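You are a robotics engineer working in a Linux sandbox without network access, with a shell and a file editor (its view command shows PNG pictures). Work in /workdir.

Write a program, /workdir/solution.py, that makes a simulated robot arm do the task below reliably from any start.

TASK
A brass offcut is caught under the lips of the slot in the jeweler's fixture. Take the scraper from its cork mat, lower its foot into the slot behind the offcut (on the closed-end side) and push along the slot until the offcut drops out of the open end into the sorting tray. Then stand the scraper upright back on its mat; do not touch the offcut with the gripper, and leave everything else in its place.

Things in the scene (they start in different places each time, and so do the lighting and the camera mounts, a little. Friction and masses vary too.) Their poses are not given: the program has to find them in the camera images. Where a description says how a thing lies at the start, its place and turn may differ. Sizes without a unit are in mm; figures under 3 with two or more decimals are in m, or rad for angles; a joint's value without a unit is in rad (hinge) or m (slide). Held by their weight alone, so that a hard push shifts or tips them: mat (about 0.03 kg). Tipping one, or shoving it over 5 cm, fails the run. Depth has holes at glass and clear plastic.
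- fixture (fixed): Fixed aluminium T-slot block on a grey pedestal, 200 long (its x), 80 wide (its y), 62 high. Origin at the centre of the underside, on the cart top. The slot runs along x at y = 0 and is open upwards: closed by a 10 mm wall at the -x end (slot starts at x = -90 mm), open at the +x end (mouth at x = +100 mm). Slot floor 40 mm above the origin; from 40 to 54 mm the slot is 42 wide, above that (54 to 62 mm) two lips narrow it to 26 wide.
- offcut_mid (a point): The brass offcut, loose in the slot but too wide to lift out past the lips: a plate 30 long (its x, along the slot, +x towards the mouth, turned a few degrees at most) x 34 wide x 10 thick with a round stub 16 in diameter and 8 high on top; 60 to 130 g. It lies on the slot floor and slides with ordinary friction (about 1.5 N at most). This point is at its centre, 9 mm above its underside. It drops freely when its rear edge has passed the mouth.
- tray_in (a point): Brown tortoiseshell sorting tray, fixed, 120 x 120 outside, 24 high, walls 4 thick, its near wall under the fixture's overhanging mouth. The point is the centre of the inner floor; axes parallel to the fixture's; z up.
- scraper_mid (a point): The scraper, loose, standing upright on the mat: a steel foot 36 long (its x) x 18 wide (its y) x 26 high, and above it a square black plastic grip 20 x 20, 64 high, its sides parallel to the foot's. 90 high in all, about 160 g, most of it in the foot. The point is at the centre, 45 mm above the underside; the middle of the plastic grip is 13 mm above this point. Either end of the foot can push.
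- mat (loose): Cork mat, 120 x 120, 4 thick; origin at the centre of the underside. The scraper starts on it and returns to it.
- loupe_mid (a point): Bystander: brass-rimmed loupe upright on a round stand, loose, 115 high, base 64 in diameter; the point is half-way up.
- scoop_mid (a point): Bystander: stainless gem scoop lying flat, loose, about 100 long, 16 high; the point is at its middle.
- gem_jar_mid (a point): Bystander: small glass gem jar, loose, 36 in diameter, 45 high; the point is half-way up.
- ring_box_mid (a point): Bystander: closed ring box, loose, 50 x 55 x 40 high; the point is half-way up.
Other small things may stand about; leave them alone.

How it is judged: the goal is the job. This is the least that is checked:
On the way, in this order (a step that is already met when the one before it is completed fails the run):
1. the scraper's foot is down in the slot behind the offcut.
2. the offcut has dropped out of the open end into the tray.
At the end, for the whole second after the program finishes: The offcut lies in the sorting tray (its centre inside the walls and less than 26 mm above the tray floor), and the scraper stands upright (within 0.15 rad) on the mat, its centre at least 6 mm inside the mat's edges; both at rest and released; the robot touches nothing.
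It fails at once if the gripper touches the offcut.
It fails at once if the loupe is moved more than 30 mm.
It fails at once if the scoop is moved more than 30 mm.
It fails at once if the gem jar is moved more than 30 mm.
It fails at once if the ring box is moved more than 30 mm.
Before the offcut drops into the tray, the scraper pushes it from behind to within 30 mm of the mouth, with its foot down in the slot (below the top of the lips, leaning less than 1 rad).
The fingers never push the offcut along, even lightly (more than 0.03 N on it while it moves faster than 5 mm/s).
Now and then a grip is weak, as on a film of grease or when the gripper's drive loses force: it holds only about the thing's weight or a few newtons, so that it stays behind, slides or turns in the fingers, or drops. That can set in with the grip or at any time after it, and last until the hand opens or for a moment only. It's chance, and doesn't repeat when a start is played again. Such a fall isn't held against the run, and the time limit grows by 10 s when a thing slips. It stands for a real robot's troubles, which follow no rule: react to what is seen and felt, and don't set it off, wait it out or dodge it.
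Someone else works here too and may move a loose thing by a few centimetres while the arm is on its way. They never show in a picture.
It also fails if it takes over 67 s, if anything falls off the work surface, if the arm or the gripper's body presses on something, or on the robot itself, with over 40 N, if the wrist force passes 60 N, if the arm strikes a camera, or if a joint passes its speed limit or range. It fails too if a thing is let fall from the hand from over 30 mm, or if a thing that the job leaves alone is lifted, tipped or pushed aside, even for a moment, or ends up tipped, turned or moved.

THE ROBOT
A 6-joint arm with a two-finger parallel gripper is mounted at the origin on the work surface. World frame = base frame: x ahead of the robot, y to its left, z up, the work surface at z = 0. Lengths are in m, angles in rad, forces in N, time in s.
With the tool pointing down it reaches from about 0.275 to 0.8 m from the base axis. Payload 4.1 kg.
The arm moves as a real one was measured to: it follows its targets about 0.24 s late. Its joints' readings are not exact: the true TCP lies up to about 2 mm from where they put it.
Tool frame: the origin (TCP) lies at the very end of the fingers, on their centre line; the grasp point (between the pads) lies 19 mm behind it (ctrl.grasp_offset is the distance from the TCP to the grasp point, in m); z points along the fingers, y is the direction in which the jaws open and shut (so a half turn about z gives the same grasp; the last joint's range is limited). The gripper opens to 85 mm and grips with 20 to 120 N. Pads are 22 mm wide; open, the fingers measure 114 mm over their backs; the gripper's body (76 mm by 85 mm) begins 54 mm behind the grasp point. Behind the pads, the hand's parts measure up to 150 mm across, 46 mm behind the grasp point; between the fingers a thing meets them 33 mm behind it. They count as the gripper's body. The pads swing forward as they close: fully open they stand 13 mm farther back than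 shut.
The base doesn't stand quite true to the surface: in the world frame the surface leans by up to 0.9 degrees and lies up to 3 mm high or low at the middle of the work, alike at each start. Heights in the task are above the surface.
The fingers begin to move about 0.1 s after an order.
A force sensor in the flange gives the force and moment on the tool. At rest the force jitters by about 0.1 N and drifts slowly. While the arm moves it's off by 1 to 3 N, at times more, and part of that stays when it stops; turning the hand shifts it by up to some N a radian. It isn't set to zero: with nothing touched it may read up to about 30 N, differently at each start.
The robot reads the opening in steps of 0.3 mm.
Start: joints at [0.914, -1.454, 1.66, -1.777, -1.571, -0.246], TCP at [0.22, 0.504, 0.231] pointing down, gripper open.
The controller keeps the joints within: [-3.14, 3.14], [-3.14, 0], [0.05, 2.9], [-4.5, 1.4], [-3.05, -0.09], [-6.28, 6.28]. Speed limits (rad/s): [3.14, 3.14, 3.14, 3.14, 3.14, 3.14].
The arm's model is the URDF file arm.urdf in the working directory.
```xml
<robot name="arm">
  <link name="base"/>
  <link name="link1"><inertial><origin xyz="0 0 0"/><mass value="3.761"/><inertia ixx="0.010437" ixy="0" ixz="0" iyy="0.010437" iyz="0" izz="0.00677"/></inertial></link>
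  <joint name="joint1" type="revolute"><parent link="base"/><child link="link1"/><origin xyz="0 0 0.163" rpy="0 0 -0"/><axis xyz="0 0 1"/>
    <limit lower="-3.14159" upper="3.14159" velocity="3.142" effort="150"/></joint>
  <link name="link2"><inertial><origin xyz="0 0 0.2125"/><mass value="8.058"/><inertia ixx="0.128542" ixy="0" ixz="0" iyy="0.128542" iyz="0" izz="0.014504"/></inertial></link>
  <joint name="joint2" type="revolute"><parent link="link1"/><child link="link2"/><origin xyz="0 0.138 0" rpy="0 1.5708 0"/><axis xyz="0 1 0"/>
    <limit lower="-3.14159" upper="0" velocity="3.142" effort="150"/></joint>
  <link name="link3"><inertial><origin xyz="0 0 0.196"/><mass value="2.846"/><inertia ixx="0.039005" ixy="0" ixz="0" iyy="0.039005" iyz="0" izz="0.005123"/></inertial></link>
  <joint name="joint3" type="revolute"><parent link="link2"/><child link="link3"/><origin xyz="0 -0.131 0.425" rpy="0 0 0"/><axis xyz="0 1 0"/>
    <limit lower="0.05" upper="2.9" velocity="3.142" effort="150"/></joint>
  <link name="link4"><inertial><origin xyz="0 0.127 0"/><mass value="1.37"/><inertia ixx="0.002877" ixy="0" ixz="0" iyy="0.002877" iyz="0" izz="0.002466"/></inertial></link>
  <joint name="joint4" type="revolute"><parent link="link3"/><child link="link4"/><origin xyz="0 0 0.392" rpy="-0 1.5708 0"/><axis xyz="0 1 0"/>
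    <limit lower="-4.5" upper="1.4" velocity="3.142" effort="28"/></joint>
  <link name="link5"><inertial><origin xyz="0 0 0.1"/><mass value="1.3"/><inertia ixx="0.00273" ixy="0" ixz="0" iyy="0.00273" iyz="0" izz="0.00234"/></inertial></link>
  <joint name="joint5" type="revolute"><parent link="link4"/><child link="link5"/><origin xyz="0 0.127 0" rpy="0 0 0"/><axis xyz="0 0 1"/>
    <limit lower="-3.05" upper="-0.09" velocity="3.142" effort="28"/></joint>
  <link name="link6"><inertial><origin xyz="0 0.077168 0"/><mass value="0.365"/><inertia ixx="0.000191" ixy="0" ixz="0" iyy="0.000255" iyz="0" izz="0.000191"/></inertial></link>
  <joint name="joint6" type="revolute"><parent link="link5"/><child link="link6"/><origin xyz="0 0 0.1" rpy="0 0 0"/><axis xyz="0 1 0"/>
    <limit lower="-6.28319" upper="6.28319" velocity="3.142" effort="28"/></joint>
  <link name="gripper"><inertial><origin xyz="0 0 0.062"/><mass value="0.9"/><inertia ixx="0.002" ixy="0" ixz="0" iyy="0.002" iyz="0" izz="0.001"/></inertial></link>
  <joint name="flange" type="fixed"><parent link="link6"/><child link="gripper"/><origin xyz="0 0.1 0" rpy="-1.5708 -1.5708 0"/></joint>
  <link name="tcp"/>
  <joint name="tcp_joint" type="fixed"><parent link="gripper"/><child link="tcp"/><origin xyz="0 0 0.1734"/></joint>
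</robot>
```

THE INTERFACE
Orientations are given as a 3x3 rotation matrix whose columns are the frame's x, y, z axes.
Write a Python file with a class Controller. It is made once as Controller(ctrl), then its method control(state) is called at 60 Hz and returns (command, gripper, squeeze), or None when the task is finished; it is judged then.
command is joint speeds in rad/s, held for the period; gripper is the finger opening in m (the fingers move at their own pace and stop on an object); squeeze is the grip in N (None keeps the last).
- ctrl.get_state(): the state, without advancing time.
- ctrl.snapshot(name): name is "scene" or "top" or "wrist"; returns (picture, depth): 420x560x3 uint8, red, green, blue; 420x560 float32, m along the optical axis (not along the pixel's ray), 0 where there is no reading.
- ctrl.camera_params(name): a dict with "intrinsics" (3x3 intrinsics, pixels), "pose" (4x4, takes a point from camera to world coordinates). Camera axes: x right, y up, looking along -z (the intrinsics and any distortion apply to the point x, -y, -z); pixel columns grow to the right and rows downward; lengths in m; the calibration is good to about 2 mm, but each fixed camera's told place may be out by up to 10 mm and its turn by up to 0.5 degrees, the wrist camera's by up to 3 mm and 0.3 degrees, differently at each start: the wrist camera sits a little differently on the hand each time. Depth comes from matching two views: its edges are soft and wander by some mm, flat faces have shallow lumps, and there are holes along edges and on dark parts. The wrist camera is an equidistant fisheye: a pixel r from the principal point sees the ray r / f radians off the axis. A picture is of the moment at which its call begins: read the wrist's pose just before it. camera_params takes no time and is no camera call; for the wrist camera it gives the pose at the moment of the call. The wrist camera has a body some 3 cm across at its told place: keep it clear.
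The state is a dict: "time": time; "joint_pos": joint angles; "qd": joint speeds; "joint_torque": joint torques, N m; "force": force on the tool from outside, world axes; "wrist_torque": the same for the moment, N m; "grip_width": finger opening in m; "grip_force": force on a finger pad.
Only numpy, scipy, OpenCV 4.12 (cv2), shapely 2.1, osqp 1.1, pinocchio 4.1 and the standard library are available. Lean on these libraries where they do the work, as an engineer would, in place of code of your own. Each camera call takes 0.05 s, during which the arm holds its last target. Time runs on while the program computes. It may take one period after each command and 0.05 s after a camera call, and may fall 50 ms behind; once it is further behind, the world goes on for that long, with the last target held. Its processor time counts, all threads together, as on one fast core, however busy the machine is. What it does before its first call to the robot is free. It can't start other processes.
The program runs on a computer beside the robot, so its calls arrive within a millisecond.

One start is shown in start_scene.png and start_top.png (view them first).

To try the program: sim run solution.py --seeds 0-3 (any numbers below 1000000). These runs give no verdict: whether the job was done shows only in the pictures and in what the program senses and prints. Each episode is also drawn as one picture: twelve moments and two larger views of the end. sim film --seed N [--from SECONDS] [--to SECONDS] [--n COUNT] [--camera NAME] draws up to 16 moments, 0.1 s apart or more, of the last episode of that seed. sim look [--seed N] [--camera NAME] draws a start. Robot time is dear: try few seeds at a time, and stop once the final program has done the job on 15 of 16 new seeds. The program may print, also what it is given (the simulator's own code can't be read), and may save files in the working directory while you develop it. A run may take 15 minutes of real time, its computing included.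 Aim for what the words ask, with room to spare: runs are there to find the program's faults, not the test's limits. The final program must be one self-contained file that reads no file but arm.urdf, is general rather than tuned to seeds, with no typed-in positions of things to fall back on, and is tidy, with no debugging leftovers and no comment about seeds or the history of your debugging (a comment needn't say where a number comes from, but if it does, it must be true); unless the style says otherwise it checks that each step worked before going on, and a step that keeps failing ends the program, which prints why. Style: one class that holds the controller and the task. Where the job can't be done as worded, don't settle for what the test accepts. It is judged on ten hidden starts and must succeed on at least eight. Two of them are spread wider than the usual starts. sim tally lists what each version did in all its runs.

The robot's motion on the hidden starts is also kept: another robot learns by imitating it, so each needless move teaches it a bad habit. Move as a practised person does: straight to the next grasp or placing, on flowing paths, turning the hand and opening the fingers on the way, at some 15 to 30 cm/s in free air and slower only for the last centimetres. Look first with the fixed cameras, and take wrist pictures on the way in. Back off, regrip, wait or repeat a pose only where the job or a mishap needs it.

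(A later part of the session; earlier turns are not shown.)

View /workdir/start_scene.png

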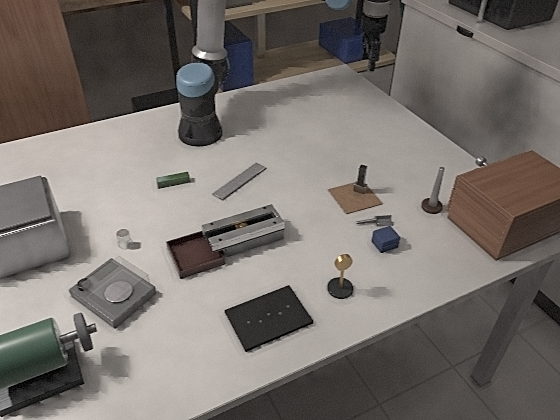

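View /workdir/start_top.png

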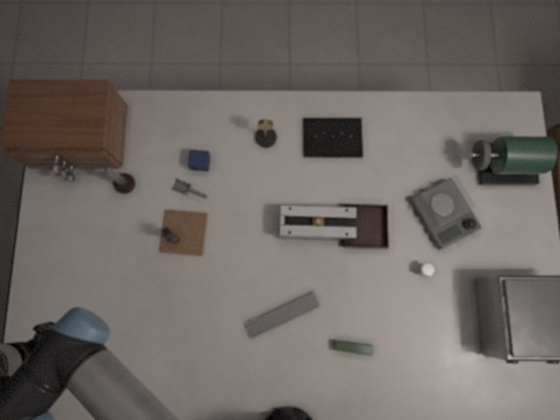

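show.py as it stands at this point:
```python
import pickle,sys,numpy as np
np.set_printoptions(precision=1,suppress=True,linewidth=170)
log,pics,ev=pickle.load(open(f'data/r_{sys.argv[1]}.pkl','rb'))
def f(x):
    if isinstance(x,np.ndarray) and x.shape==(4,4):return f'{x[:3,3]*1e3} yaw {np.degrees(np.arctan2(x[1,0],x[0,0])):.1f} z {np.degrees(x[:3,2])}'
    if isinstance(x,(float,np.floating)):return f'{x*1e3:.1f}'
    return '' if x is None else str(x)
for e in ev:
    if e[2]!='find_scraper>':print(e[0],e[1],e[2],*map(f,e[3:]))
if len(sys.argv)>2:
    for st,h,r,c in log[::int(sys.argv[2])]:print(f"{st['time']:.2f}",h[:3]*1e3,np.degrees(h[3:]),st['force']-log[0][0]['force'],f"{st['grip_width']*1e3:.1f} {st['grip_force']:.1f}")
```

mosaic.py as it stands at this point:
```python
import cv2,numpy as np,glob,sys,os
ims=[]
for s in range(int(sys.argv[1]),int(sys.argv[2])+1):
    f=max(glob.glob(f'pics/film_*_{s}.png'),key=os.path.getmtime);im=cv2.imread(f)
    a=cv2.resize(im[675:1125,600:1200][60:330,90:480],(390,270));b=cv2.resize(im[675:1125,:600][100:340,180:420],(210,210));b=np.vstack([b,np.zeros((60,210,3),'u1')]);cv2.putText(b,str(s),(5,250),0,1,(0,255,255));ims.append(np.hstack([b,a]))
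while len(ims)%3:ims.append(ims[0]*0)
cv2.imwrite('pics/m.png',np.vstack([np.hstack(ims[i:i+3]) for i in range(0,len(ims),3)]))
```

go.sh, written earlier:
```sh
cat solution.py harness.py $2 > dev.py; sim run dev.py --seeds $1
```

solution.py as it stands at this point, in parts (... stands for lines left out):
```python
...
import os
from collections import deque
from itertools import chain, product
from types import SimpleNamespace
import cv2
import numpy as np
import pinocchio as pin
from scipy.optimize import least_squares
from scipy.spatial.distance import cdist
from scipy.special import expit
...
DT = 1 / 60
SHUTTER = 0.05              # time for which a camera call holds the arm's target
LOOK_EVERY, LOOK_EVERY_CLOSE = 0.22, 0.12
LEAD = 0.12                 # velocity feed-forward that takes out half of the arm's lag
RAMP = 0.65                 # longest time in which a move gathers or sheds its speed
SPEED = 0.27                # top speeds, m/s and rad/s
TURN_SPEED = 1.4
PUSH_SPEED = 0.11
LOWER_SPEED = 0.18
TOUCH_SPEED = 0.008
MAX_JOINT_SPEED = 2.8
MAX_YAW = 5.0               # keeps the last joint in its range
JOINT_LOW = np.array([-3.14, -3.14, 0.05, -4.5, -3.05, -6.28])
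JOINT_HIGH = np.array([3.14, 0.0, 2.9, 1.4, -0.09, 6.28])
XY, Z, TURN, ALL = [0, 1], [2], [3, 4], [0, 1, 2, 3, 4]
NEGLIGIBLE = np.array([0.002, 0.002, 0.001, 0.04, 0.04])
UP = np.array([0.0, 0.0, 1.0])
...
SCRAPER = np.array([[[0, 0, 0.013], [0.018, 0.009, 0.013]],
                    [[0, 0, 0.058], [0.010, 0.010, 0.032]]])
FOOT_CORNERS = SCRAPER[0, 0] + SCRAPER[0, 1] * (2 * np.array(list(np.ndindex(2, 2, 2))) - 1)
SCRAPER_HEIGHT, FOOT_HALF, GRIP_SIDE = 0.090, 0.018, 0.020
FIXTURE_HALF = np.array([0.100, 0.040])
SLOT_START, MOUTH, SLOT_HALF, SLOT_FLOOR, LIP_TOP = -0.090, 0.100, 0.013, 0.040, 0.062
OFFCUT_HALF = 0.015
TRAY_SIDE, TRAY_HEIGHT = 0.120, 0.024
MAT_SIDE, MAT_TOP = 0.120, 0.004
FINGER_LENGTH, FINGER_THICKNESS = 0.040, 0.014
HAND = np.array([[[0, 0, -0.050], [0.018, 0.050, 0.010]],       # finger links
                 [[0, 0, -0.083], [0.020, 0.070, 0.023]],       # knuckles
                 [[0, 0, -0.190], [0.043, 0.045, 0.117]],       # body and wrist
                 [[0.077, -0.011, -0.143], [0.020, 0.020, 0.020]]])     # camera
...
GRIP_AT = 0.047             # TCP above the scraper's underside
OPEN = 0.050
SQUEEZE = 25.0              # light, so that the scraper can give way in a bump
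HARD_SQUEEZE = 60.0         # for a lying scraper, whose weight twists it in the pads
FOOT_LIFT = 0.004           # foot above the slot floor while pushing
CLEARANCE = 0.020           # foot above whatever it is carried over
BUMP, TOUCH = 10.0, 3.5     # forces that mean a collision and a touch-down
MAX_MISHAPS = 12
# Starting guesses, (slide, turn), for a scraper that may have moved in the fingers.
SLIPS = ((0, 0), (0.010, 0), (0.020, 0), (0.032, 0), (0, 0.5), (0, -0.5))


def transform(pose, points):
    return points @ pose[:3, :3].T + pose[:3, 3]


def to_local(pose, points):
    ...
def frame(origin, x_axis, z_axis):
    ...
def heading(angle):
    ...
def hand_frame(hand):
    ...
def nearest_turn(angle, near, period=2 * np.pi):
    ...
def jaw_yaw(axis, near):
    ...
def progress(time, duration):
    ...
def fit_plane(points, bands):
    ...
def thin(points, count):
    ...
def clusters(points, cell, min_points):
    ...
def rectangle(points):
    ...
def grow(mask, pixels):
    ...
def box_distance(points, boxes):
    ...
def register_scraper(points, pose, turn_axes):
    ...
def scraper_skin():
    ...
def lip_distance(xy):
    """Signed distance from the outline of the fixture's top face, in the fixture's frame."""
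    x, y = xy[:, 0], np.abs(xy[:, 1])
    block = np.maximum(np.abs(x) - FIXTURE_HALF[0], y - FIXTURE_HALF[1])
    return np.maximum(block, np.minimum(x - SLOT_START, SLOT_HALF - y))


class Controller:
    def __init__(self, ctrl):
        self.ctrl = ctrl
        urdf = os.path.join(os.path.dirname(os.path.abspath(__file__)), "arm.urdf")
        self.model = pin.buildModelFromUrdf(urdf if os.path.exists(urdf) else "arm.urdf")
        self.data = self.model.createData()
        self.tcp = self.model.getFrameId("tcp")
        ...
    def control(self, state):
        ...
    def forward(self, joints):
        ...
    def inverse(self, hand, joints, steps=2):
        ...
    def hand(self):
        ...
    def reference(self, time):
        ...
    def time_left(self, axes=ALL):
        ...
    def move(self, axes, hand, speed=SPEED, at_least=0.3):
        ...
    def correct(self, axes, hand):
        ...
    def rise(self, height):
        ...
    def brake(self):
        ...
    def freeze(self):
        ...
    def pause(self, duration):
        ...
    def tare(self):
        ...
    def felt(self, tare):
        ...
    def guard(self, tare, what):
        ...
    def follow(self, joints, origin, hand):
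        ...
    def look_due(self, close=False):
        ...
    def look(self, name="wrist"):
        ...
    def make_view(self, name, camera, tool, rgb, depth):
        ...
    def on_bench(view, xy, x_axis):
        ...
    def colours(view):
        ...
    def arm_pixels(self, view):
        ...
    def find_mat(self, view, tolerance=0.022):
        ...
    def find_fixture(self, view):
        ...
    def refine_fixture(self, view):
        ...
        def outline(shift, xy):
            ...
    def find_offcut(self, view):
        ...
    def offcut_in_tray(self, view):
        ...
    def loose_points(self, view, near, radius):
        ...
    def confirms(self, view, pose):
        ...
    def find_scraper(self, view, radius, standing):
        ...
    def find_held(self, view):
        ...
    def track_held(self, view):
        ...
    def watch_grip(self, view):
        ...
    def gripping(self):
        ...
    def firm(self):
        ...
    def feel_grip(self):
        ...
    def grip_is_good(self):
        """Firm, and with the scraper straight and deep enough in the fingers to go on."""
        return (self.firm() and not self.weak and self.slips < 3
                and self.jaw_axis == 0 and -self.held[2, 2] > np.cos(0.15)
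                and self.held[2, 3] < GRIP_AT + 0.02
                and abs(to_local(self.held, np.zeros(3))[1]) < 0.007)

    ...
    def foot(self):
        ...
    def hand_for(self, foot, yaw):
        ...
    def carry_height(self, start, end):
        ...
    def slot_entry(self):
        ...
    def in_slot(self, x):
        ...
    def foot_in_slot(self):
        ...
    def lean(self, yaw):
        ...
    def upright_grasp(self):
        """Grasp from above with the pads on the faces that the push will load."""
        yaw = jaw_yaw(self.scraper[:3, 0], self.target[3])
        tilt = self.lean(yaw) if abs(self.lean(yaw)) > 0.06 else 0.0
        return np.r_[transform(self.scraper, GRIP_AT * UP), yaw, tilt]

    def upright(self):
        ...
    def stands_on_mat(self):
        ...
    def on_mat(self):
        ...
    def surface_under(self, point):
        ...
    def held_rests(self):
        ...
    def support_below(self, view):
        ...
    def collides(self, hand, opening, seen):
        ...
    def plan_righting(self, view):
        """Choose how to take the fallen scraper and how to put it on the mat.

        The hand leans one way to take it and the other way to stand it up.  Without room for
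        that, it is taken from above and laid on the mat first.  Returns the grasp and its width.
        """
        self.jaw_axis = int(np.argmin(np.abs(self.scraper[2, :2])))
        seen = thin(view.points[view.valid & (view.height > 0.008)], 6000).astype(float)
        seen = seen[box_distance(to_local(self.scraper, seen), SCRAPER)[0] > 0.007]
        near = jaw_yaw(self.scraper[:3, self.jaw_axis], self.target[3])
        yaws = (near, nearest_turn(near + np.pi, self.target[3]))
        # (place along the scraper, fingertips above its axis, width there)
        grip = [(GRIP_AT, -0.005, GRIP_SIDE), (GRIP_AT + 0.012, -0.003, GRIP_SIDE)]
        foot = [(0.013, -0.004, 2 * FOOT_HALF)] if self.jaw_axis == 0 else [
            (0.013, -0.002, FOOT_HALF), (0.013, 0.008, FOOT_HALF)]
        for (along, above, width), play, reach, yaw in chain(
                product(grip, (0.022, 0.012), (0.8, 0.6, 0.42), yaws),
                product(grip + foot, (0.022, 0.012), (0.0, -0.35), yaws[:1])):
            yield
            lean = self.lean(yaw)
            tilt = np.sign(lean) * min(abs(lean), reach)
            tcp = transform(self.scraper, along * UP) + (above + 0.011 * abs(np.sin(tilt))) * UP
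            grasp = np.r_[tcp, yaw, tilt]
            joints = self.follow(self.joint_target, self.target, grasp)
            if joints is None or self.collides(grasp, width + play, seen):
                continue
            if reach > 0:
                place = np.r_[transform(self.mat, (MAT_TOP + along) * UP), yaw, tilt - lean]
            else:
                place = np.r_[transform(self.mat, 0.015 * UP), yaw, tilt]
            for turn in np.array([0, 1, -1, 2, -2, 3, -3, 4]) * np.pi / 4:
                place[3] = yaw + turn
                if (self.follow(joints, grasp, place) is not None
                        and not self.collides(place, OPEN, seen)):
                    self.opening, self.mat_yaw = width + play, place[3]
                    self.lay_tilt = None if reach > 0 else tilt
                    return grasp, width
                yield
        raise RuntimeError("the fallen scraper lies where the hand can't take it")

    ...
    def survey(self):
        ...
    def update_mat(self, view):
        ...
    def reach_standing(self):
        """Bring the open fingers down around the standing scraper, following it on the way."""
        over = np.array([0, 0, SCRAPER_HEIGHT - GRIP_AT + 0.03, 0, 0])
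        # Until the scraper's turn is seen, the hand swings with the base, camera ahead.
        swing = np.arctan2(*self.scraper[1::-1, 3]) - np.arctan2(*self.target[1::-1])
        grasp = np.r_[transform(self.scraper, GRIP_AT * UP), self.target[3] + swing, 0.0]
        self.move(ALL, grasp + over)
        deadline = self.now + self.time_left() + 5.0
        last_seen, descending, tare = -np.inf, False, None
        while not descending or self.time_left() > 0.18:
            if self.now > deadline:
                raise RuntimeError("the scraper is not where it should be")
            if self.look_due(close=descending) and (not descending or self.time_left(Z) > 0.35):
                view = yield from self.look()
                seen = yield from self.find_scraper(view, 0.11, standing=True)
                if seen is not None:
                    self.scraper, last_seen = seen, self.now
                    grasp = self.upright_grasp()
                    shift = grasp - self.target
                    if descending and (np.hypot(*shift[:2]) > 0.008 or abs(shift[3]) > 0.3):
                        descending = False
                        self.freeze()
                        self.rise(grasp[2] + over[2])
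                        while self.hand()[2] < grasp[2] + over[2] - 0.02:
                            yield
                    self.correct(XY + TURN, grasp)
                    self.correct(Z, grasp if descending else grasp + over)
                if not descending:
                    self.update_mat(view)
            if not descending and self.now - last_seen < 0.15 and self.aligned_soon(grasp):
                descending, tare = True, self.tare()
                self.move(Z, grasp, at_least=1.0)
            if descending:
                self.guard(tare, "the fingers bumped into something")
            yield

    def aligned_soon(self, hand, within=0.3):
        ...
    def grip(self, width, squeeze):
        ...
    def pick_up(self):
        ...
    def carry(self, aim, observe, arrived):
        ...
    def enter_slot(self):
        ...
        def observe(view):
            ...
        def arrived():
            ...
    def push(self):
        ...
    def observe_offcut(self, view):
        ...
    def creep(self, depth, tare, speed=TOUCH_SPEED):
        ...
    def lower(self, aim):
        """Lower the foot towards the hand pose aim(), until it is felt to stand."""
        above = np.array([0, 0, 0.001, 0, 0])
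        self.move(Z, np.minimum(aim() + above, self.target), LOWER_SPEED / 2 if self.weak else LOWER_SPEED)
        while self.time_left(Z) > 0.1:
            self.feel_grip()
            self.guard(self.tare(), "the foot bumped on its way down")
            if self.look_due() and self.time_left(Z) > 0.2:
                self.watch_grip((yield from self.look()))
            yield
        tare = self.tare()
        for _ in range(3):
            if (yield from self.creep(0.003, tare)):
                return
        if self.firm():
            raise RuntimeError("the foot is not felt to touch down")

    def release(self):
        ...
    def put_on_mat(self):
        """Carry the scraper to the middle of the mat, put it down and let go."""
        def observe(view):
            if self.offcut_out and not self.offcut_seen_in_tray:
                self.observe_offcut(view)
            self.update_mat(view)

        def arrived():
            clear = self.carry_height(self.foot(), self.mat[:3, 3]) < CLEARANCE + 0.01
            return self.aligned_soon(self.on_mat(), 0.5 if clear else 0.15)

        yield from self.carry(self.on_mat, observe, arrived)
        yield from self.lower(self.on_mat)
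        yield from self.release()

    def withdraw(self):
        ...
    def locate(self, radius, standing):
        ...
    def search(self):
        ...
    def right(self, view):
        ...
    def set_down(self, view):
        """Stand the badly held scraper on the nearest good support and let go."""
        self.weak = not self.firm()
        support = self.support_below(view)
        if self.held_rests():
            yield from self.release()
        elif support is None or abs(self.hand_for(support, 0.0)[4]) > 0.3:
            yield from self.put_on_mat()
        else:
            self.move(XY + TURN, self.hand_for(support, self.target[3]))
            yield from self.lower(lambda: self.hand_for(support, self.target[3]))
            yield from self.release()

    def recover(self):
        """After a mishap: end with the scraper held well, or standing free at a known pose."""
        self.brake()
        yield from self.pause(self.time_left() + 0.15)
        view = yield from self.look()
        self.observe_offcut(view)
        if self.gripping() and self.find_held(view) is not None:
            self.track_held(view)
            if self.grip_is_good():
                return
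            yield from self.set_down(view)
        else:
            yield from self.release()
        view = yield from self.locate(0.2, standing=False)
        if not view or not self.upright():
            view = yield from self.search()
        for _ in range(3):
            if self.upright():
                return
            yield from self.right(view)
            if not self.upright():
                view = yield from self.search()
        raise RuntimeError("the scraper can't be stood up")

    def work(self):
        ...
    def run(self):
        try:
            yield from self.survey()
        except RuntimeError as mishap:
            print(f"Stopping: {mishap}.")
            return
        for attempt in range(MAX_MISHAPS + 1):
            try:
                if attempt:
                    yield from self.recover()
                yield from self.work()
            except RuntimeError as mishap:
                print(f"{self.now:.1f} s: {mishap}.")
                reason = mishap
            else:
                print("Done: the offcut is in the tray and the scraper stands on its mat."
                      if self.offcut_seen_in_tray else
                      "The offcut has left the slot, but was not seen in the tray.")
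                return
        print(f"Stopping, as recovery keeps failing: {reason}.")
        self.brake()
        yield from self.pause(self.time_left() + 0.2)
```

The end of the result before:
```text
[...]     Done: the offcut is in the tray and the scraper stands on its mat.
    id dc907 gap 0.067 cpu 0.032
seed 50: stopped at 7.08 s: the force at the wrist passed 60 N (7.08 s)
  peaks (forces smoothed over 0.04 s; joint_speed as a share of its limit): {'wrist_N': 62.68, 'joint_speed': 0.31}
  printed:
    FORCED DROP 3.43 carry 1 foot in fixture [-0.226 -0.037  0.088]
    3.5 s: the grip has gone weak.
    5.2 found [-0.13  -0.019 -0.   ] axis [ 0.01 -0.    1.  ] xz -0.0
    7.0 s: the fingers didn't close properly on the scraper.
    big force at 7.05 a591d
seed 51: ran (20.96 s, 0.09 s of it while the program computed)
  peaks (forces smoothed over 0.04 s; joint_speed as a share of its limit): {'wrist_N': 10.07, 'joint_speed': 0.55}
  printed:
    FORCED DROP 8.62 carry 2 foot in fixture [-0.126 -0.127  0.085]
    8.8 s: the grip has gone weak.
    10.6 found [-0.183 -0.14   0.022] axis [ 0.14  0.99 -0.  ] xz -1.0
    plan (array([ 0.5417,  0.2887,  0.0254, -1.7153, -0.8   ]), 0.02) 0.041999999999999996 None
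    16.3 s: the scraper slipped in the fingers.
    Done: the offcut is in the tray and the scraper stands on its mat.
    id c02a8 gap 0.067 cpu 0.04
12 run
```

```bash
cd /workdir; python3 show.py 3662d 5| grep -v "find_mat\|fixt\|offcut" | awk '$1>8.3 && $1<11.3';echo; python3 show.py c02a8 5| grep -v "find_mat\|fixt\|offcut" | awk '$1>13 && $1<18'
```

```text
9.9 20 grip>
10.25 21 find_held [-31.1   0.   36.1] yaw 0.0 z [ 40.3   0.  -40.7] 
10.25 21 grip< 
10.25 21 put_on_mat>
10.25 21 carry>
10.62 22 find_held [-24.2   1.2  39.9] yaw 0.0 z [ 36.4  -0.  -44.3] 
10.62 22 recover>
10.93 23 release>
11.28 23 release< 
8.38 [460.6  61.3 121.3] [91.5 45.8] [ 0.1 -5.2  0.8] 42.0 0.0
8.47 [460.7  61.3 106.4] [91.5 45.8] [ 0.2 -4.8  0.8] 42.0 0.0
8.55 [460.7  61.3  91.5] [91.5 45.8] [ 0.2 -4.5  0.7] 42.0 0.0
8.63 [460.7  61.3  76.9] [91.6 45.8] [-0.5 -4.3  1.2] 42.0 0.0
8.72 [460.6  61.3  63.6] [91.6 45.8] [ 0.2 -3.8  0.5] 42.0 0.0
8.80 [460.4  61.2  52.4] [91.6 45.8] [-0.5 -4.7  0.6] 42.0 0.0
8.88 [460.2  61.2  43.7] [91.6 45.8] [-0.2 -4.6  0.8] 42.0 0.0
8.97 [460.1  61.2  37.8] [91.6 45.8] [ 0.5 -4.6  0.5] 42.0 0.0
9.05 [460.   61.1  34.4] [91.6 45.8] [ 0.9 -4.8  1.2] 42.0 0.0
9.13 [460.   61.1  32.8] [91.6 45.8] [ 1.  -4.4  0.8] 42.0 0.0
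9.22 [460.   61.1  32.1] [91.6 45.8] [ 0.6 -4.7  1.8] 42.0 0.0
9.30 [460.   61.1  31.5] [91.6 45.8] [ 0.7 -4.8  1.1] 42.0 0.0
9.38 [460.   61.1  30.7] [91.5 45.8] [ 1.1 -4.8  1.3] 42.0 0.0
9.47 [460.   61.1  29.6] [91.5 45.8] [ 0.8 -4.9  1.1] 42.0 0.0
9.55 [460.   61.1  28.4] [91.6 45.8] [ 0.2 -5.2  1.2] 42.0 0.0
9.63 [460.   61.1  27.1] [91.6 45.8] [-0.3 -4.6  1. ] 42.0 0.0
9.72 [460.   61.1  26. ] [91.6 45.8] [-0.3 -4.8  1.1] 42.0 0.0
9.80 [459.9  61.1  25.2] [91.6 45.8] [-0.2 -5.   1.1] 42.0 0.0
9.88 [459.9  61.1  24.6] [91.6 45.8] [ 0.2 -5.3  1.1] 42.0 0.0
9.97 [460.   61.1  24.4] [91.6 45.8] [ 0.2 -4.6  1.1] 42.0 0.0
10.05 [460.   61.1  24.3] [91.6 45.8] [ 0.6 -4.6  0.7] 36.1 0.0
10.13 [460.   61.1  24.2] [91.6 45.8] [ 0.7 -4.8  1. ] 23.7 0.0
10.27 [460.   61.1  24.3] [91.5 45.8] [-0.1 -5.2  2.3] 18.3 60.6
10.35 [460.   61.1  24.3] [91.5 45.8] [ 0.3 -5.5  1.7] 18.3 60.6
10.43 [459.9  61.1  24.9] [91.6 45.8] [-0.2 -5.  -0.3] 18.3 59.6
10.52 [459.8  61.1  28. ] [91.6 45.8] [ 0.8 -4.9 -1.4] 18.3 56.6
10.65 [459.9  61.1  41.9] [91.6 45.8] [ 0.6 -4.8 -0.6] 18.0 38.8
10.73 [460.4  61.2  54.5] [91.6 45.8] [ 0.2 -4.6  1.6] 18.0 15.6
10.82 [460.5  61.3  61.2] [91.5 45.8] [-0.2 -4.8  2. ] 8.2 0.0
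10.95 [460.1  61.2  63.5] [91.5 45.8] [-0.3 -4.6  0.6] 0.0 0.0
11.03 [460.   61.2  63.8] [91.5 45.8] [-0.1 -4.6  0.8] 0.0 0.0
11.12 [460.   61.1  63.9] [91.5 45.8] [ 0.4 -4.4  0.9] 10.7 0.0
11.20 [460.   61.1  63.9] [91.6 45.8] [ 0.  -4.   0.8] 23.4 0.0
11.28 [460.   61.1  63.9] [91.5 45.8] [-0.  -4.2  0.9] 35.8 0.0

14.32 40 grip>
14.67 41 find_held [34.2  0.9 38.1] yaw 180.0 z [-40.   0. -41.] 
14.67 41 grip< 
14.67 41 put_on_mat>
14.67 41 carry>
15.03 42 find_held [33.9  1.1 38.3] yaw 180.0 z [-39.9  -0.  -41.1] 
15.28 43 find_held [34.3  1.5 38.6] yaw -180.0 z [-39.8   0.  -41.2] 
15.53 44 find_held [34.  -0.3 38.3] yaw -180.0 z [-39.9  -0.  -41.1] 
15.78 45 find_held [34.   1.4 38.3] yaw -180.0 z [-39.9   0.  -41.1] 
16.03 46 find_held [34.  -2.2 38.5] yaw -180.0 z [-40.   -0.  -41.1] 
16.08 46 carry< 
16.08 46 lower>
16.28 47 find_held [29.7 -0.5 41.6] yaw -180.0 z [-37.5  -0.  -43.3] 
16.28 47 recover>
16.6 48 find_held [29.8  0.5 41.4] yaw 180.0 z [-37.6  -0.  -43.2] 
16.6 48 find_held [29.8  0.5 41.4] yaw 180.0 z [-37.6  -0.  -43.2] 
16.6 48 set_down>
16.6 48 put_on_mat>
16.6 48 carry>
16.82 49 find_held [29.8  1.4 41.3] yaw -180.0 z [-37.6  -0.  -43.2] 
16.83 49 carry< 
16.83 49 lower>
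17.07 50 find_held [29.9  0.3 41.6] yaw 180.0 z [-37.5  -0.  -43.3] 
17.32 51 find_held [29.9  1.4 41.5] yaw 180.0 z [-37.6  -0.  -43.2] 
17.57 52 find_held [29.9 -1.5 41.4] yaw -180.0 z [-37.7  -0.  -43.2] 
17.82 53 find_held [30.1  0.6 41.6] yaw -180.0 z [-37.6  -0.  -43.2] 
13.05 [542.1 289.   78.9] [-98.3 -45.8] [ 1.2  2.1 -0.5] 42.0 0.0
13.13 [542.  288.9  65.5] [-98.3 -45.8] [0.8 1.7 0.1] 42.0 0.0
13.22 [541.9 288.8  54.1] [-98.3 -45.9] [ 0.1  2.3 -0.7] 42.0 0.0
13.30 [541.8 288.8  45.2] [-98.3 -45.9] [ 0.2  1.6 -0.4] 42.0 0.0
13.38 [541.8 288.8  39.2] [-98.3 -45.9] [-0.6  2.5 -0.5] 42.0 0.0
13.47 [541.7 288.7  35.6] [-98.3 -45.9] [0.2 2.2 0. ] 42.0 0.0
13.55 [541.7 288.7  34. ] [-98.3 -45.8] [-0.1  1.6 -0.7] 42.0 0.0
13.63 [541.7 288.7  33.3] [-98.3 -45.8] [-0.3  2.  -0.2] 42.0 0.0
13.72 [541.7 288.7  32.7] [-98.3 -45.8] [-0.3  1.9  0.1] 42.0 0.0
13.80 [541.7 288.7  31.8] [-98.3 -45.8] [-0.4  1.8  0.1] 42.0 0.0
13.88 [541.7 288.7  30.8] [-98.3 -45.8] [-0.2  2.3  0.3] 42.0 0.0
13.97 [541.7 288.7  29.5] [-98.3 -45.8] [-0.   2.   0.5] 42.0 0.0
14.05 [541.7 288.7  28.3] [-98.3 -45.8] [ 0.1  2.2 -0. ] 42.0 0.0
14.13 [541.7 288.7  27.1] [-98.3 -45.8] [-0.   1.9  0.2] 42.0 0.0
14.22 [541.7 288.7  26.3] [-98.3 -45.8] [-0.3  1.6  0.5] 42.0 0.0
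14.30 [541.7 288.7  25.7] [-98.3 -45.8] [-0.4  1.5  0.5] 42.0 0.0
14.38 [541.7 288.7  25.5] [-98.3 -45.8] [-0.2  1.6  0.3] 42.0 0.0
14.47 [541.7 288.7  25.4] [-98.3 -45.8] [-0.2  1.9  0.4] 36.1 0.0
14.55 [541.7 288.7  25.4] [-98.3 -45.8] [-0.2  1.9  1.4] 23.7 0.5
14.68 [541.7 288.7  25.4] [-98.3 -45.8] [-0.1  1.9  1.4] 18.3 60.7
14.77 [541.7 288.7  25.5] [-98.3 -45.8] [0.  2.1 1. ] 18.3 60.7
14.85 [541.6 288.7  26. ] [-98.3 -45.8] [-0.1  2.7 -1.5] 18.3 60.5
14.93 [541.5 288.7  29.1] [-98.2 -45.9] [-0.   1.6 -2.9] 18.3 60.5
15.07 [541.5 288.7  43.1] [-98.2 -45.9] [ 0.7  2.4 -2. ] 18.3 60.5
15.15 [541.8 288.8  57.6] [-98.2 -45.9] [-0.3  2.7 -2.5] 18.3 60.5
15.23 [542.  288.8  76.3] [-98.2 -45.7] [-0.1  2.  -3. ] 18.3 60.5
15.37 [542.1 287.9 110.7] [-98.3 -44.1] [ 1.3  1.7 -1.7] 18.3 60.5
15.45 [541.6 285.9 130.4] [-98.3 -41.9] [ 1.4  1.4 -1.6] 18.3 60.5
15.58 [539.7 280.  154.6] [-98.4 -35.7] [0.9 1.2 0.4] 18.3 60.5
15.67 [538.2 275.1 163.2] [-98.5 -30.6] [-0.2  2.6 -1.1] 18.3 60.5
15.80 [535.3 265.4 167.9] [-98.6 -20.6] [ 0.1  1.7 -0.2] 18.3 60.5
15.88 [533.7 259.4 168.3] [-98.7 -14.1] [ 0.8  1.4 -0.9] 18.3 60.4
15.97 [532.1 253.5 168. ] [-98.7  -7.5] [ 0.6  2.1 -0.9] 18.3 60.4
16.10 [529.6 243.9 167.5] [-98.7   3.1] [-0.4  2.  -0.6] 18.3 59.6
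16.18 [528.1 238.5 167.3] [-98.7   9.7] [ 0.5  1.1 -0.7] 18.3 59.6
16.32 [525.3 229.2 165.4] [-98.6  20.5] [ 0.2  1.  -1.4] 18.3 59.6
16.40 [523.9 223.9 163.4] [-98.6  26.2] [-0.8 -1.4 -2.6] 18.3 59.6
16.48 [523.8 221.1 163.5] [-98.6  28.9] [ 0.1  0.5 -2.2] 18.3 59.6
16.62 [524.2 220.4 165.2] [-98.4  30.1] [ 0.3  1.3 -2.1] 18.3 59.6
16.70 [524.3 220.4 165.6] [-98.3  30.3] [ 0.3  1.4 -1.9] 18.3 59.6
16.83 [524.3 220.4 167.8] [-98.3  30.4] [ 0.3  1.3 -1.6] 18.3 59.6
16.92 [524.4 220.4 169.7] [-98.3  30.5] [-0.2  1.3 -0.4] 18.3 59.6
17.00 [524.  219.3 170.4] [-98.2  31.5] [0.2 2.4 0.1] 18.3 59.6
17.13 [521.7 212.1 166.4] [-98.2  36.6] [-1.5  0.1 -1. ] 18.3 59.6
17.22 [521.  207.8 161.6] [-98.3  39.3] [-0.9 -0.1 -2. ] 18.3 59.6
17.35 [521.2 205.6 149.1] [-98.3  40.7] [-0.6  0.1 -1.4] 18.3 59.7
17.43 [521.4 205.4 138.1] [-98.3  40.9] [-0.6 -0.1 -0.8] 18.3 59.7
17.52 [521.5 205.3 124.7] [-98.3  40.9] [-0.1 -0.4 -0.5] 18.3 59.7
17.65 [521.6 205.3 101.5] [-98.3  41. ] [-0.3  0.5 -2.4] 18.3 59.7
17.73 [521.6 205.3  88.1] [-98.3  41. ] [-0.2  0.2 -2. ] 18.3 59.7
17.87 [521.3 205.3  70.8] [-98.3  41. ] [ 0.2 -0.  -1.9] 18.3 59.7
17.95 [521.1 205.3  63.5] [-98.3  41. ] [-0.4  0.6 -1.9] 18.3 59.7
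```

```bash
cd /workdir; rm data/r_* data/p_*; python3 - <<'E'
s=open('solution.py').read()
def sub(a,b):
    global s
    assert s.count(a)==1,a
    s=s.replace(a,b)
sub("""        self.move(Z, np.minimum(aim() + above, self.target), LOWER_SPEED / 2 if self.weak else LOWER_SPEED)
""","""        speed = LOWER_SPEED / 2 if self.weak else LOWER_SPEED
        self.move(Z, np.minimum(aim() + above, self.target), speed)
""")
sub("""        seen = seen[box_distance(to_local(self.scraper, seen), SCRAPER)[0] > 0.007]
""","""        seen = seen[box_distance(to_local(self.scraper, seen), SCRAPER)[0] > 0.007]
        seen = np.vstack([seen, transform(self.fixture, fixture_shell())])
""")
sub("class Controller:",'''def fixture_shell():
    """Points on the fixture's top and around its sides, which a camera may not see."""
    xy = np.stack(np.meshgrid(*(np.arange(-h, h + 0.001, 0.004) for h in FIXTURE_HALF)), -1)
    xy = xy.reshape(-1, 2)
    distance = lip_distance(xy)
    top, rim = xy[distance < 0.001], xy[np.abs(distance) < 0.001]
    layers = [(top, LIP_TOP)] + [(rim, z) for z in (0.012, 0.028, 0.044)]
    return np.vstack([np.c_[layer, np.full(len(layer), z)] for layer, z in layers])


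class Controller:''')
sub("""        return np.r_[transform(self.scraper, GRIP_AT * UP), yaw, tilt]
""","""        base = to_local(self.fixture, self.scraper[:3, 3])
        beside_block = base[2] < 0.015 and lip_distance(base[None, :2])[0] < 0.048
        grip_at = LIP_TOP + 0.005 - base[2] if beside_block else GRIP_AT
        return np.r_[transform(self.scraper, grip_at * UP), yaw, tilt]
""")
sub('''"""Grasp from above with the pads on the faces that the push will load."""''','''"""Grasp from above, on the faces that the push will load, and clear of the fixture."""''')
sub("and self.held[2, 3] < GRIP_AT + 0.02\n","and self.held[2, 3] < SCRAPER_HEIGHT - 0.02\n")
sub("""                    grasp = self.upright_grasp()
                    shift""","""                    grasp = self.upright_grasp()
                    shift""")
open('solution.py','w').write(s)
E
cat > near.py <<'E'
# dev only: on the first carry, stand the scraper right beside the block and let go
import random as _r
_C1=Controller
class Controller(_C1):
    _done=False
    def push(s):
        if not s._done:
            s._done=True;p=_r.choice([(-.126,.005,0),(-.04,-.058,0),(-.03,.058,0)]);print('beside',p)
            s.rise(s.target[2]+.045);yield from s.pause(s.time_left())
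            g=s.hand_for(transform(s.fixture,np.array(p)+[0,0,.02]),s.target[3]);s.move(XY,g);yield from s.pause(s.time_left()+.2)
            s.move(Z,g);yield from s.pause(s.time_left()+.3);s.opening=.026;yield from s.pause(.6)
            s.scraper=hand_frame(s.hand())@s.held;s.held=None;s.rise(s.target[2]+.06);yield from s.pause(s.time_left())
            raise RuntimeError('LEFT BESIDE')
        yield from super().push()
E
bash go.sh 52-54 near.py | grep -v "drawn\|jumped"; bash go.sh 55-60 drop.py | grep -v "drawn\|jumped"
```

```text
seed 52: ran (19.51 s, 0.07 s of it while the program computed)
  peaks (forces smoothed over 0.04 s; joint_speed as a share of its limit): {'wrist_N': 9.86, 'joint_speed': 0.19}
  printed:
    beside (-0.126, 0.005, 0)
    9.1 s: LEFT BESIDE.
    Done: the offcut is in the tray and the scraper stands on its mat.
    id f86f6 gap 0.067 cpu 0.04
seed 53: ran (18.55 s)
  peaks (forces smoothed over 0.04 s; joint_speed as a share of its limit): {'wrist_N': 6.45, 'joint_speed': 0.26}
  printed:
    beside (-0.03, 0.058, 0)
    9.1 s: LEFT BESIDE.
    Done: the offcut is in the tray and the scraper stands on its mat.
    id 8d7d2 gap 0.067 cpu 0.049
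seed 54: ran (19.47 s, 0.06 s of it while the program computed)
  peaks (forces smoothed over 0.04 s; joint_speed as a share of its limit): {'wrist_N': 11.93, 'joint_speed': 0.29}
  printed:
    beside (-0.03, 0.058, 0)
    9.1 s: LEFT BESIDE.
    Done: the offcut is in the tray and the scraper stands on its mat.
    id 64576 gap 0.067 cpu 0.043
3 run
seed 55: ran (19.68 s)
  peaks (forces smoothed over 0.04 s; joint_speed as a share of its limit): {'wrist_N': 9.04, 'joint_speed': 0.54}
  printed:
    FORCED DROP 9.05 carry 2 foot in fixture [-0.116 -0.236  0.086]
    9.2 s: the grip has gone weak.
    10.9 found [-0.146 -0.293  0.014] axis [-0.84  0.53  0.04] xz 0.02
    plan (array([0.3474, 0.2095, 0.0213, 2.5787, 0.8   ]), 0.02) 0.041999999999999996 None
    Done: the offcut is in the tray and the scraper stands on its mat.
    id f2d09 gap 0.067 cpu 0.041
seed 56: ran (14.88 s, 0.08 s of it while the program computed)
  peaks (forces smoothed over 0.04 s; joint_speed as a share of its limit): {'wrist_N': 35.3, 'joint_speed': 0.16}
  printed:
    FORCED DROP 4.53 carry 1 foot in fixture [-0.078 -0.004  0.09 ]
    4.7 s: the grip has gone weak.
    5.0 s: the scraper is out of the fingers.
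    6.7 found [-0.026  0.     0.04 ] axis [0. 0. 1.] xz -0.0
    Done: the offcut is in the tray and the scraper stands on its mat.
    id 94981 gap 0.067 cpu 0.05
seed 57: ran (20.07 s)
  peaks (forces smoothed over 0.04 s; joint_speed as a share of its limit): {'wrist_N': 4.53, 'joint_speed': 0.56}
  printed:
    FORCED DROP 8.62 carry 2 foot in fixture [-0.154 -0.097  0.087]
    8.7 s: the grip has gone weak.
    10.5 found [-0.252 -0.146  0.009] axis [-0.04  0.98  0.18] xz 0.01
    plan (array([ 0.4739,  0.33  ,  0.0246, -1.5358, -0.8   ]), 0.02) 0.041999999999999996 None
    Done: the offcut is in the tray and the scraper stands on its mat.
    id ebab6 gap 0.067 cpu 0.045
seed 58: ran (16.05 s)
  peaks (forces smoothed over 0.04 s; joint_speed as a share of its limit): {'wrist_N': 7.81, 'joint_speed': 0.49}
  printed:
    FORCED DROP 3.33 carry 1 foot in fixture [-0.4   -0.184  0.085]
    3.5 s: the grip has gone weak.
    Done: the offcut is in the tray and the scraper stands on its mat.
    id 6c32a gap 0.067 cpu 0.042
seed 59: ran (24.67 s, 0.06 s of it while the program computed)
  peaks (forces smoothed over 0.04 s; joint_speed as a share of its limit): {'wrist_N': 8.29, 'joint_speed': 0.52}
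  printed:
    FORCED DROP 3.73 carry 1 foot in fixture [-0.277 -0.075  0.087]
    3.9 s: the grip has gone weak.
    5.5 found [-0.221 -0.035  0.018] axis [ 0.43  0.9  -0.  ] xz -1.0
    plan (array([0.5399, 0.2747, 0.0214, 1.1231, 0.8   ]), 0.02) 0.041999999999999996 None
    Done: the offcut is in the tray and the scraper stands on its mat.
    id a1803 gap 0.067 cpu 0.029
seed 60: ran (12.72 s)
  peaks (forces smoothed over 0.04 s; joint_speed as a share of its limit): {'wrist_N': 17.36, 'joint_speed': 0.2}
  printed:
    FORCED DROP 4.13 carry 1 foot in fixture [-0.097  0.009  0.08 ]
    4.3 s: the grip has gone weak.
    Done: the offcut is in the tray and the scraper stands on its mat.
    id 254be gap 0.067 cpu 0.028
6 run
```

```bash
cd /workdir; python3 - <<'E'
import pickle,numpy as np
np.set_printoptions(precision=1,suppress=True)
log,_,ev=pickle.load(open('data/r_94981.pkl','rb'));F=np.array([l[0]['force'] for l in log]);k=(F[:,2]-F[0,2]).argmax()
for st,h,r,c in log[k-8:k+10:2]:print(round(st['time'],2),h[:3]*1e3,st['force']-F[0],round(st['grip_width']*1e3,1),round(st['grip_force'],1))
print([e[:3] for e in ev if abs(e[0]-log[k][0]['time'])<.6])
E
```

```text
5.32 [619.4  70.3 132.5] [-4.7  2.9 30.2] 0.6 29.5
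5.35 [619.4  70.3 132.4] [-4.5  2.6 29.8] 0.6 29.5
5.38 [619.4  70.3 132.4] [-4.9  2.6 29.8] 2.0 18.1
5.42 [619.5  70.3 132.6] [-4.3  3.  35.2] 6.5 17.3
5.45 [619.7  70.2 132.8] [-4.4  2.2 35.9] 11.3 17.4
5.48 [619.8  70.1 133. ] [-3.9  1.1 34.9] 16.4 16.9
5.52 [619.8  70.  133. ] [-4.1 -0.1 33.2] 21.4 15.9
5.55 [619.7  69.9 132.9] [-4.2 -0.3 29.4] 26.5 14.3
5.58 [619.6  69.8 132.6] [-3.8 -1.7 25.3] 31.3 12.2
[(5.03, 20, 'find_offcut'), (5.03, 20, 'find_held'), (5.03, 20, 'find_held'), (5.03, 20, 'set_down>'), (5.03, 20, 'lower>'), (5.05, 20, 'recover>'), (5.27, 21, 'find_offcut'), (5.27, 21, 'release>'), (5.62, 21, 'release<'), (5.68, 22, 'refine_fixture'), (5.68, 22, 'find_mat'), (5.68, 22, 'find_offcut'), (5.7, 22, 'find_scraper>'), (5.75, 22, 'find_scraper<'), (5.75, 22, 'search>')]
```

```bash
cd /workdir; rm data/r_* data/p_*; python3 - <<'E'
s=open('solution.py').read()
def sub(a,b):
    global s
    assert s.count(a)==1,a
    s=s.replace(a,b)
sub("""        self.brake()
        yield from self.pause(self.time_left() + 0.15)
""","""        self.brake()
        if self.held is not None and not self.gripping():   # the fingers may have shut on its top
            self.rise(self.target[2] + 0.005)
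        yield from self.pause(self.time_left() + 0.15)
""")
sub("""        else:
            yield from self.release()
        view = yield from self.locate(0.2""","""        else:
            if self.gripping() and self.firm():     # felt but not seen: put it down by feel
                depth = self.target[2] - self.fixture[2, 3] - 0.015
                yield from self.creep(max(depth, 0.0), self.tare(), 3 * TOUCH_SPEED)
            yield from self.release()
        view = yield from self.locate(0.2""")
sub("(0, 0.5), (0, -0.5))","(0, 0.5), (0, -0.5), (0, 1), (0, -1))")
open('solution.py','w').write(s)
E
awk 'length>100' solution.py; python3 -m pyflakes solution.py 2>/dev/null; for n in $(grep -oP '^\s*def \K\w+|^[A-Z_]+(?= =)' solution.py); do [ $(grep -cw $n solution.py) -lt 2 ] && echo unused $n; done; sim run solution.py --seeds 1000-1015 | grep -v drawn; python3 mosaic.py 1000 1015
```

View /workdir/pics/m.png

```text
unused __init__
seed 1000: ran (12.23 s)
  peaks (forces smoothed over 0.04 s; joint_speed as a share of its limit): {'wrist_N': 7.45, 'joint_speed': 0.18}
  printed:
    Done: the offcut is in the tray and the scraper stands on its mat.
seed 1001: ran (12.77 s)
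  peaks (forces smoothed over 0.04 s; joint_speed as a share of its limit): {'wrist_N': 7.26, 'joint_speed': 0.3}
  printed:
    Done: the offcut is in the tray and the scraper stands on its mat.
seed 1002: ran (13.38 s)
  peaks (forces smoothed over 0.04 s; joint_speed as a share of its limit): {'wrist_N': 9.3, 'joint_speed': 0.29}
  printed:
    Done: the offcut is in the tray and the scraper stands on its mat.
seed 1003: ran (14.92 s)
  peaks (forces smoothed over 0.04 s; joint_speed as a share of its limit): {'wrist_N': 10.28, 'joint_speed': 0.49}
  printed:
    3.0 s: the grip has gone weak.
    Done: the offcut is in the tray and the scraper stands on its mat.
seed 1004: ran (12.97 s)
  peaks (forces smoothed over 0.04 s; joint_speed as a share of its limit): {'wrist_N': 8.69, 'joint_speed': 0.45}
  printed:
    Done: the offcut is in the tray and the scraper stands on its mat.
seed 1005: ran (12.62 s)
  peaks (forces smoothed over 0.04 s; joint_speed as a share of its limit): {'wrist_N': 12.46, 'joint_speed': 0.31}
  printed:
    Done: the offcut is in the tray and the scraper stands on its mat.
seed 1006: ran (12.58 s)
  peaks (forces smoothed over 0.04 s; joint_speed as a share of its limit): {'wrist_N': 10.52, 'joint_speed': 0.35}
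  printed:
    Done: the offcut is in the tray and the scraper stands on its mat.
seed 1007: ran (11.72 s)
  peaks (forces smoothed over 0.04 s; joint_speed as a share of its limit): {'wrist_N': 9.01, 'joint_speed': 0.43}
  printed:
    Done: the offcut is in the tray and the scraper stands on its mat.
seed 1008: ran (12.78 s)
  peaks (forces smoothed over 0.04 s; joint_speed as a share of its limit): {'wrist_N': 7.68, 'joint_speed': 0.16}
  printed:
    3.1 s: the grip has gone weak.
    Done: the offcut is in the tray and the scraper stands on its mat.
seed 1009: ran (12.65 s)
  peaks (forces smoothed over 0.04 s; joint_speed as a share of its limit): {'wrist_N': 8.95, 'joint_speed': 0.38}
  printed:
    Done: the offcut is in the tray and the scraper stands on its mat.
seed 1010: ran (11.85 s)
  peaks (forces smoothed over 0.04 s; joint_speed as a share of its limit): {'wrist_N': 8.44, 'joint_speed': 0.17}
  printed:
    Done: the offcut is in the tray and the scraper stands on its mat.
seed 1011: ran (12.52 s)
  peaks (forces smoothed over 0.04 s; joint_speed as a share of its limit): {'wrist_N': 11.38, 'joint_speed': 0.48}
  printed:
    Done: the offcut is in the tray and the scraper stands on its mat.
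seed 1012: ran (12.35 s)
  peaks (forces smoothed over 0.04 s; joint_speed as a share of its limit): {'wrist_N': 8.64, 'joint_speed': 0.43}
  printed:
    Done: the offcut is in the tray and the scraper stands on its mat.
seed 1013: ran (13.22 s)
  peaks (forces smoothed over 0.04 s; joint_speed as a share of its limit): {'wrist_N': 10.55, 'joint_speed': 0.34}
  printed:
    Done: the offcut is in the tray and the scraper stands on its mat.
seed 1014: ran (12.32 s)
  peaks (forces smoothed over 0.04 s; joint_speed as a share of its limit): {'wrist_N': 8.21, 'joint_speed': 0.19}
  printed:
    Done: the offcut is in the tray and the scraper stands on its mat.
seed 1015: ran (11.8 s)
  peaks (forces smoothed over 0.04 s; joint_speed as a share of its limit): {'wrist_N': 8.04, 'joint_speed': 0.22}
  printed:
    Done: the offcut is in the tray and the scraper stands on its mat.
16 run
```

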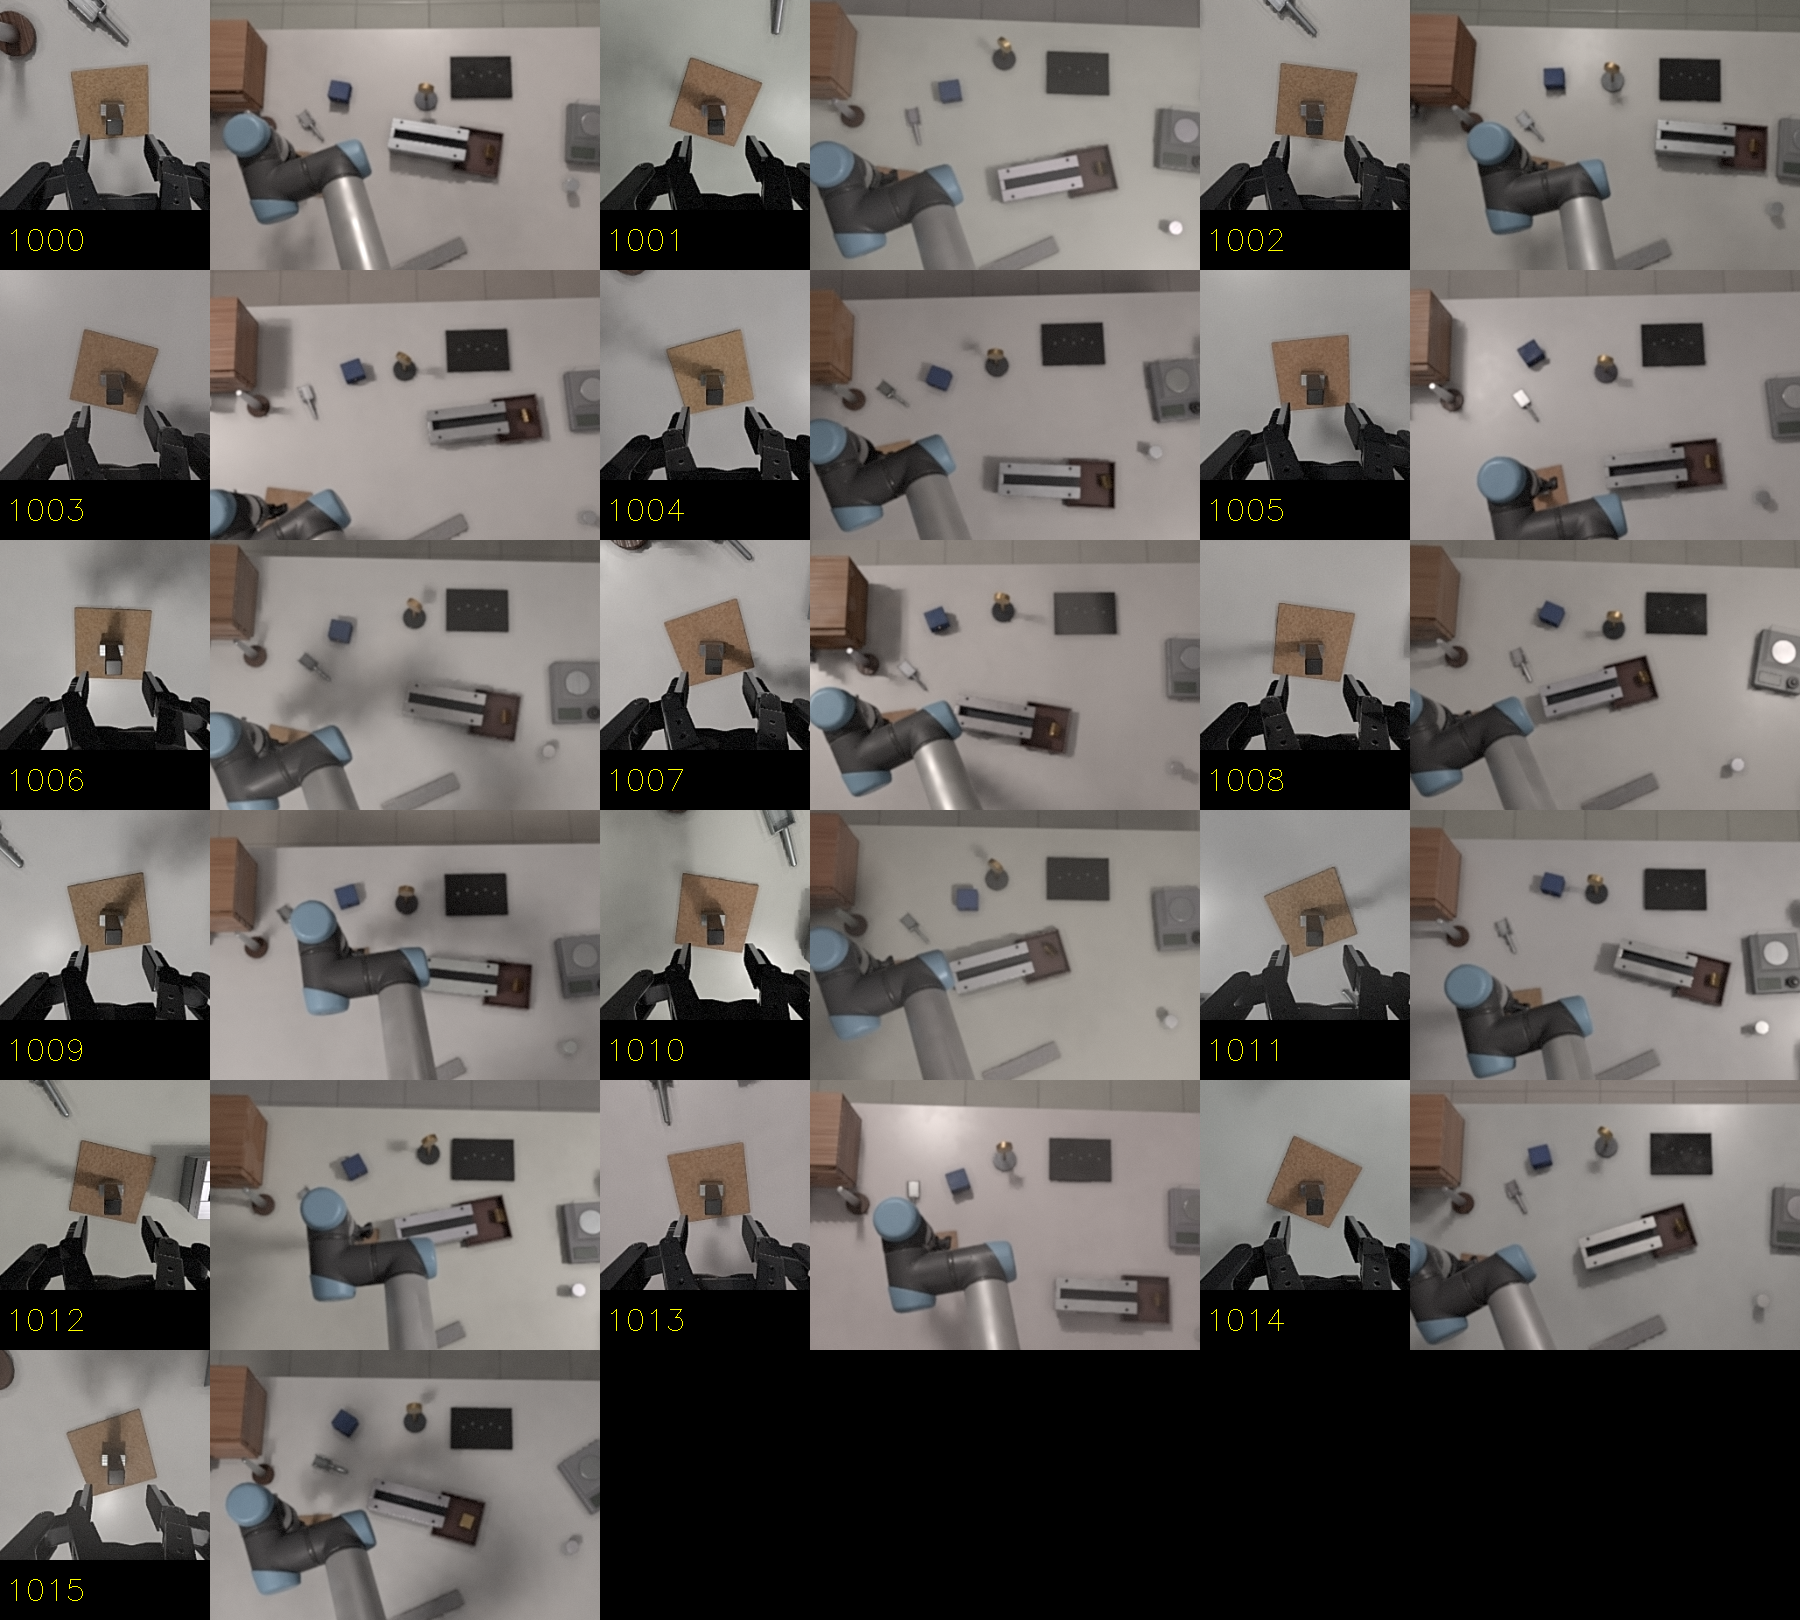

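```bash
cd /workdir; mkdir -p devtools; mv cap.py ex.py u.py v.py t.py off.py harness.py show.py go.sh drop*.py topple.py moved.py near.py mosaic.py prof.py dev.py devtools/; rm -rf data __pycache__; ls; wc -l solution.py; sim tally | tail -30
```

```text
arm.urdf
devtools
pics
solution.py
start_scene.png
start_top.png
1191 solution.py
versions 1-6: 38 runs
version 7, dev.py: 12 runs, on seeds 12-23; peak wrist force 29 N, highest fall 66 mm, largest shift of a thing to be left alone 0 mm
version 8, dev.py: 2 runs, on seeds 24-25; peak wrist force 23 N, highest fall 7 mm, largest shift of a thing to be left alone 0 mm
version 9, dev.py: 2 runs, on seeds 24-25; peak wrist force 24 N, highest fall 7 mm, largest shift of a thing to be left alone 0 mm
version 10, dev.py: 6 runs, on seeds 14-19; peak wrist force 21 N, highest fall 67 mm, largest shift of a thing to be left alone 0 mm
version 11, dev.py: 12 runs, on seeds 100-111; peak wrist force 18 N, highest fall 11 mm, largest shift of a thing to be left alone 0 mm
version 12, cap.py: 24 runs, on seeds 200-223; peak wrist force 0 N, highest fall 0 mm, largest shift of a thing to be left alone 0 mm
version 13, dev.py: 6 runs, on seeds 30-35; peak wrist force 65 N, highest fall 10 mm, largest shift of a thing to be left alone 0 mm
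version 14, dev.py: 6 runs, on seeds 30-35; peak wrist force 11 N, highest fall 11 mm, largest shift of a thing to be left alone 0 mm
version 15, dev.py: 12 runs, on seeds 40-51; peak wrist force 63 N, highest fall 68 mm, largest shift of a thing to be left alone 0 mm
version 16, dev.py: 3 runs, on seeds 52-54; peak wrist force 12 N, highest fall 12 mm, largest shift of a thing to be left alone 0 mm
version 17, dev.py: 6 runs, on seeds 55-60; peak wrist force 35 N, highest fall 72 mm, largest shift of a thing to be left alone 0 mm
version 18, solution.py as it stands: 16 runs, on seeds 1000-1015; peak wrist force 12 N, highest fall 11 mm, largest shift of a thing to be left alone 0 mm
```

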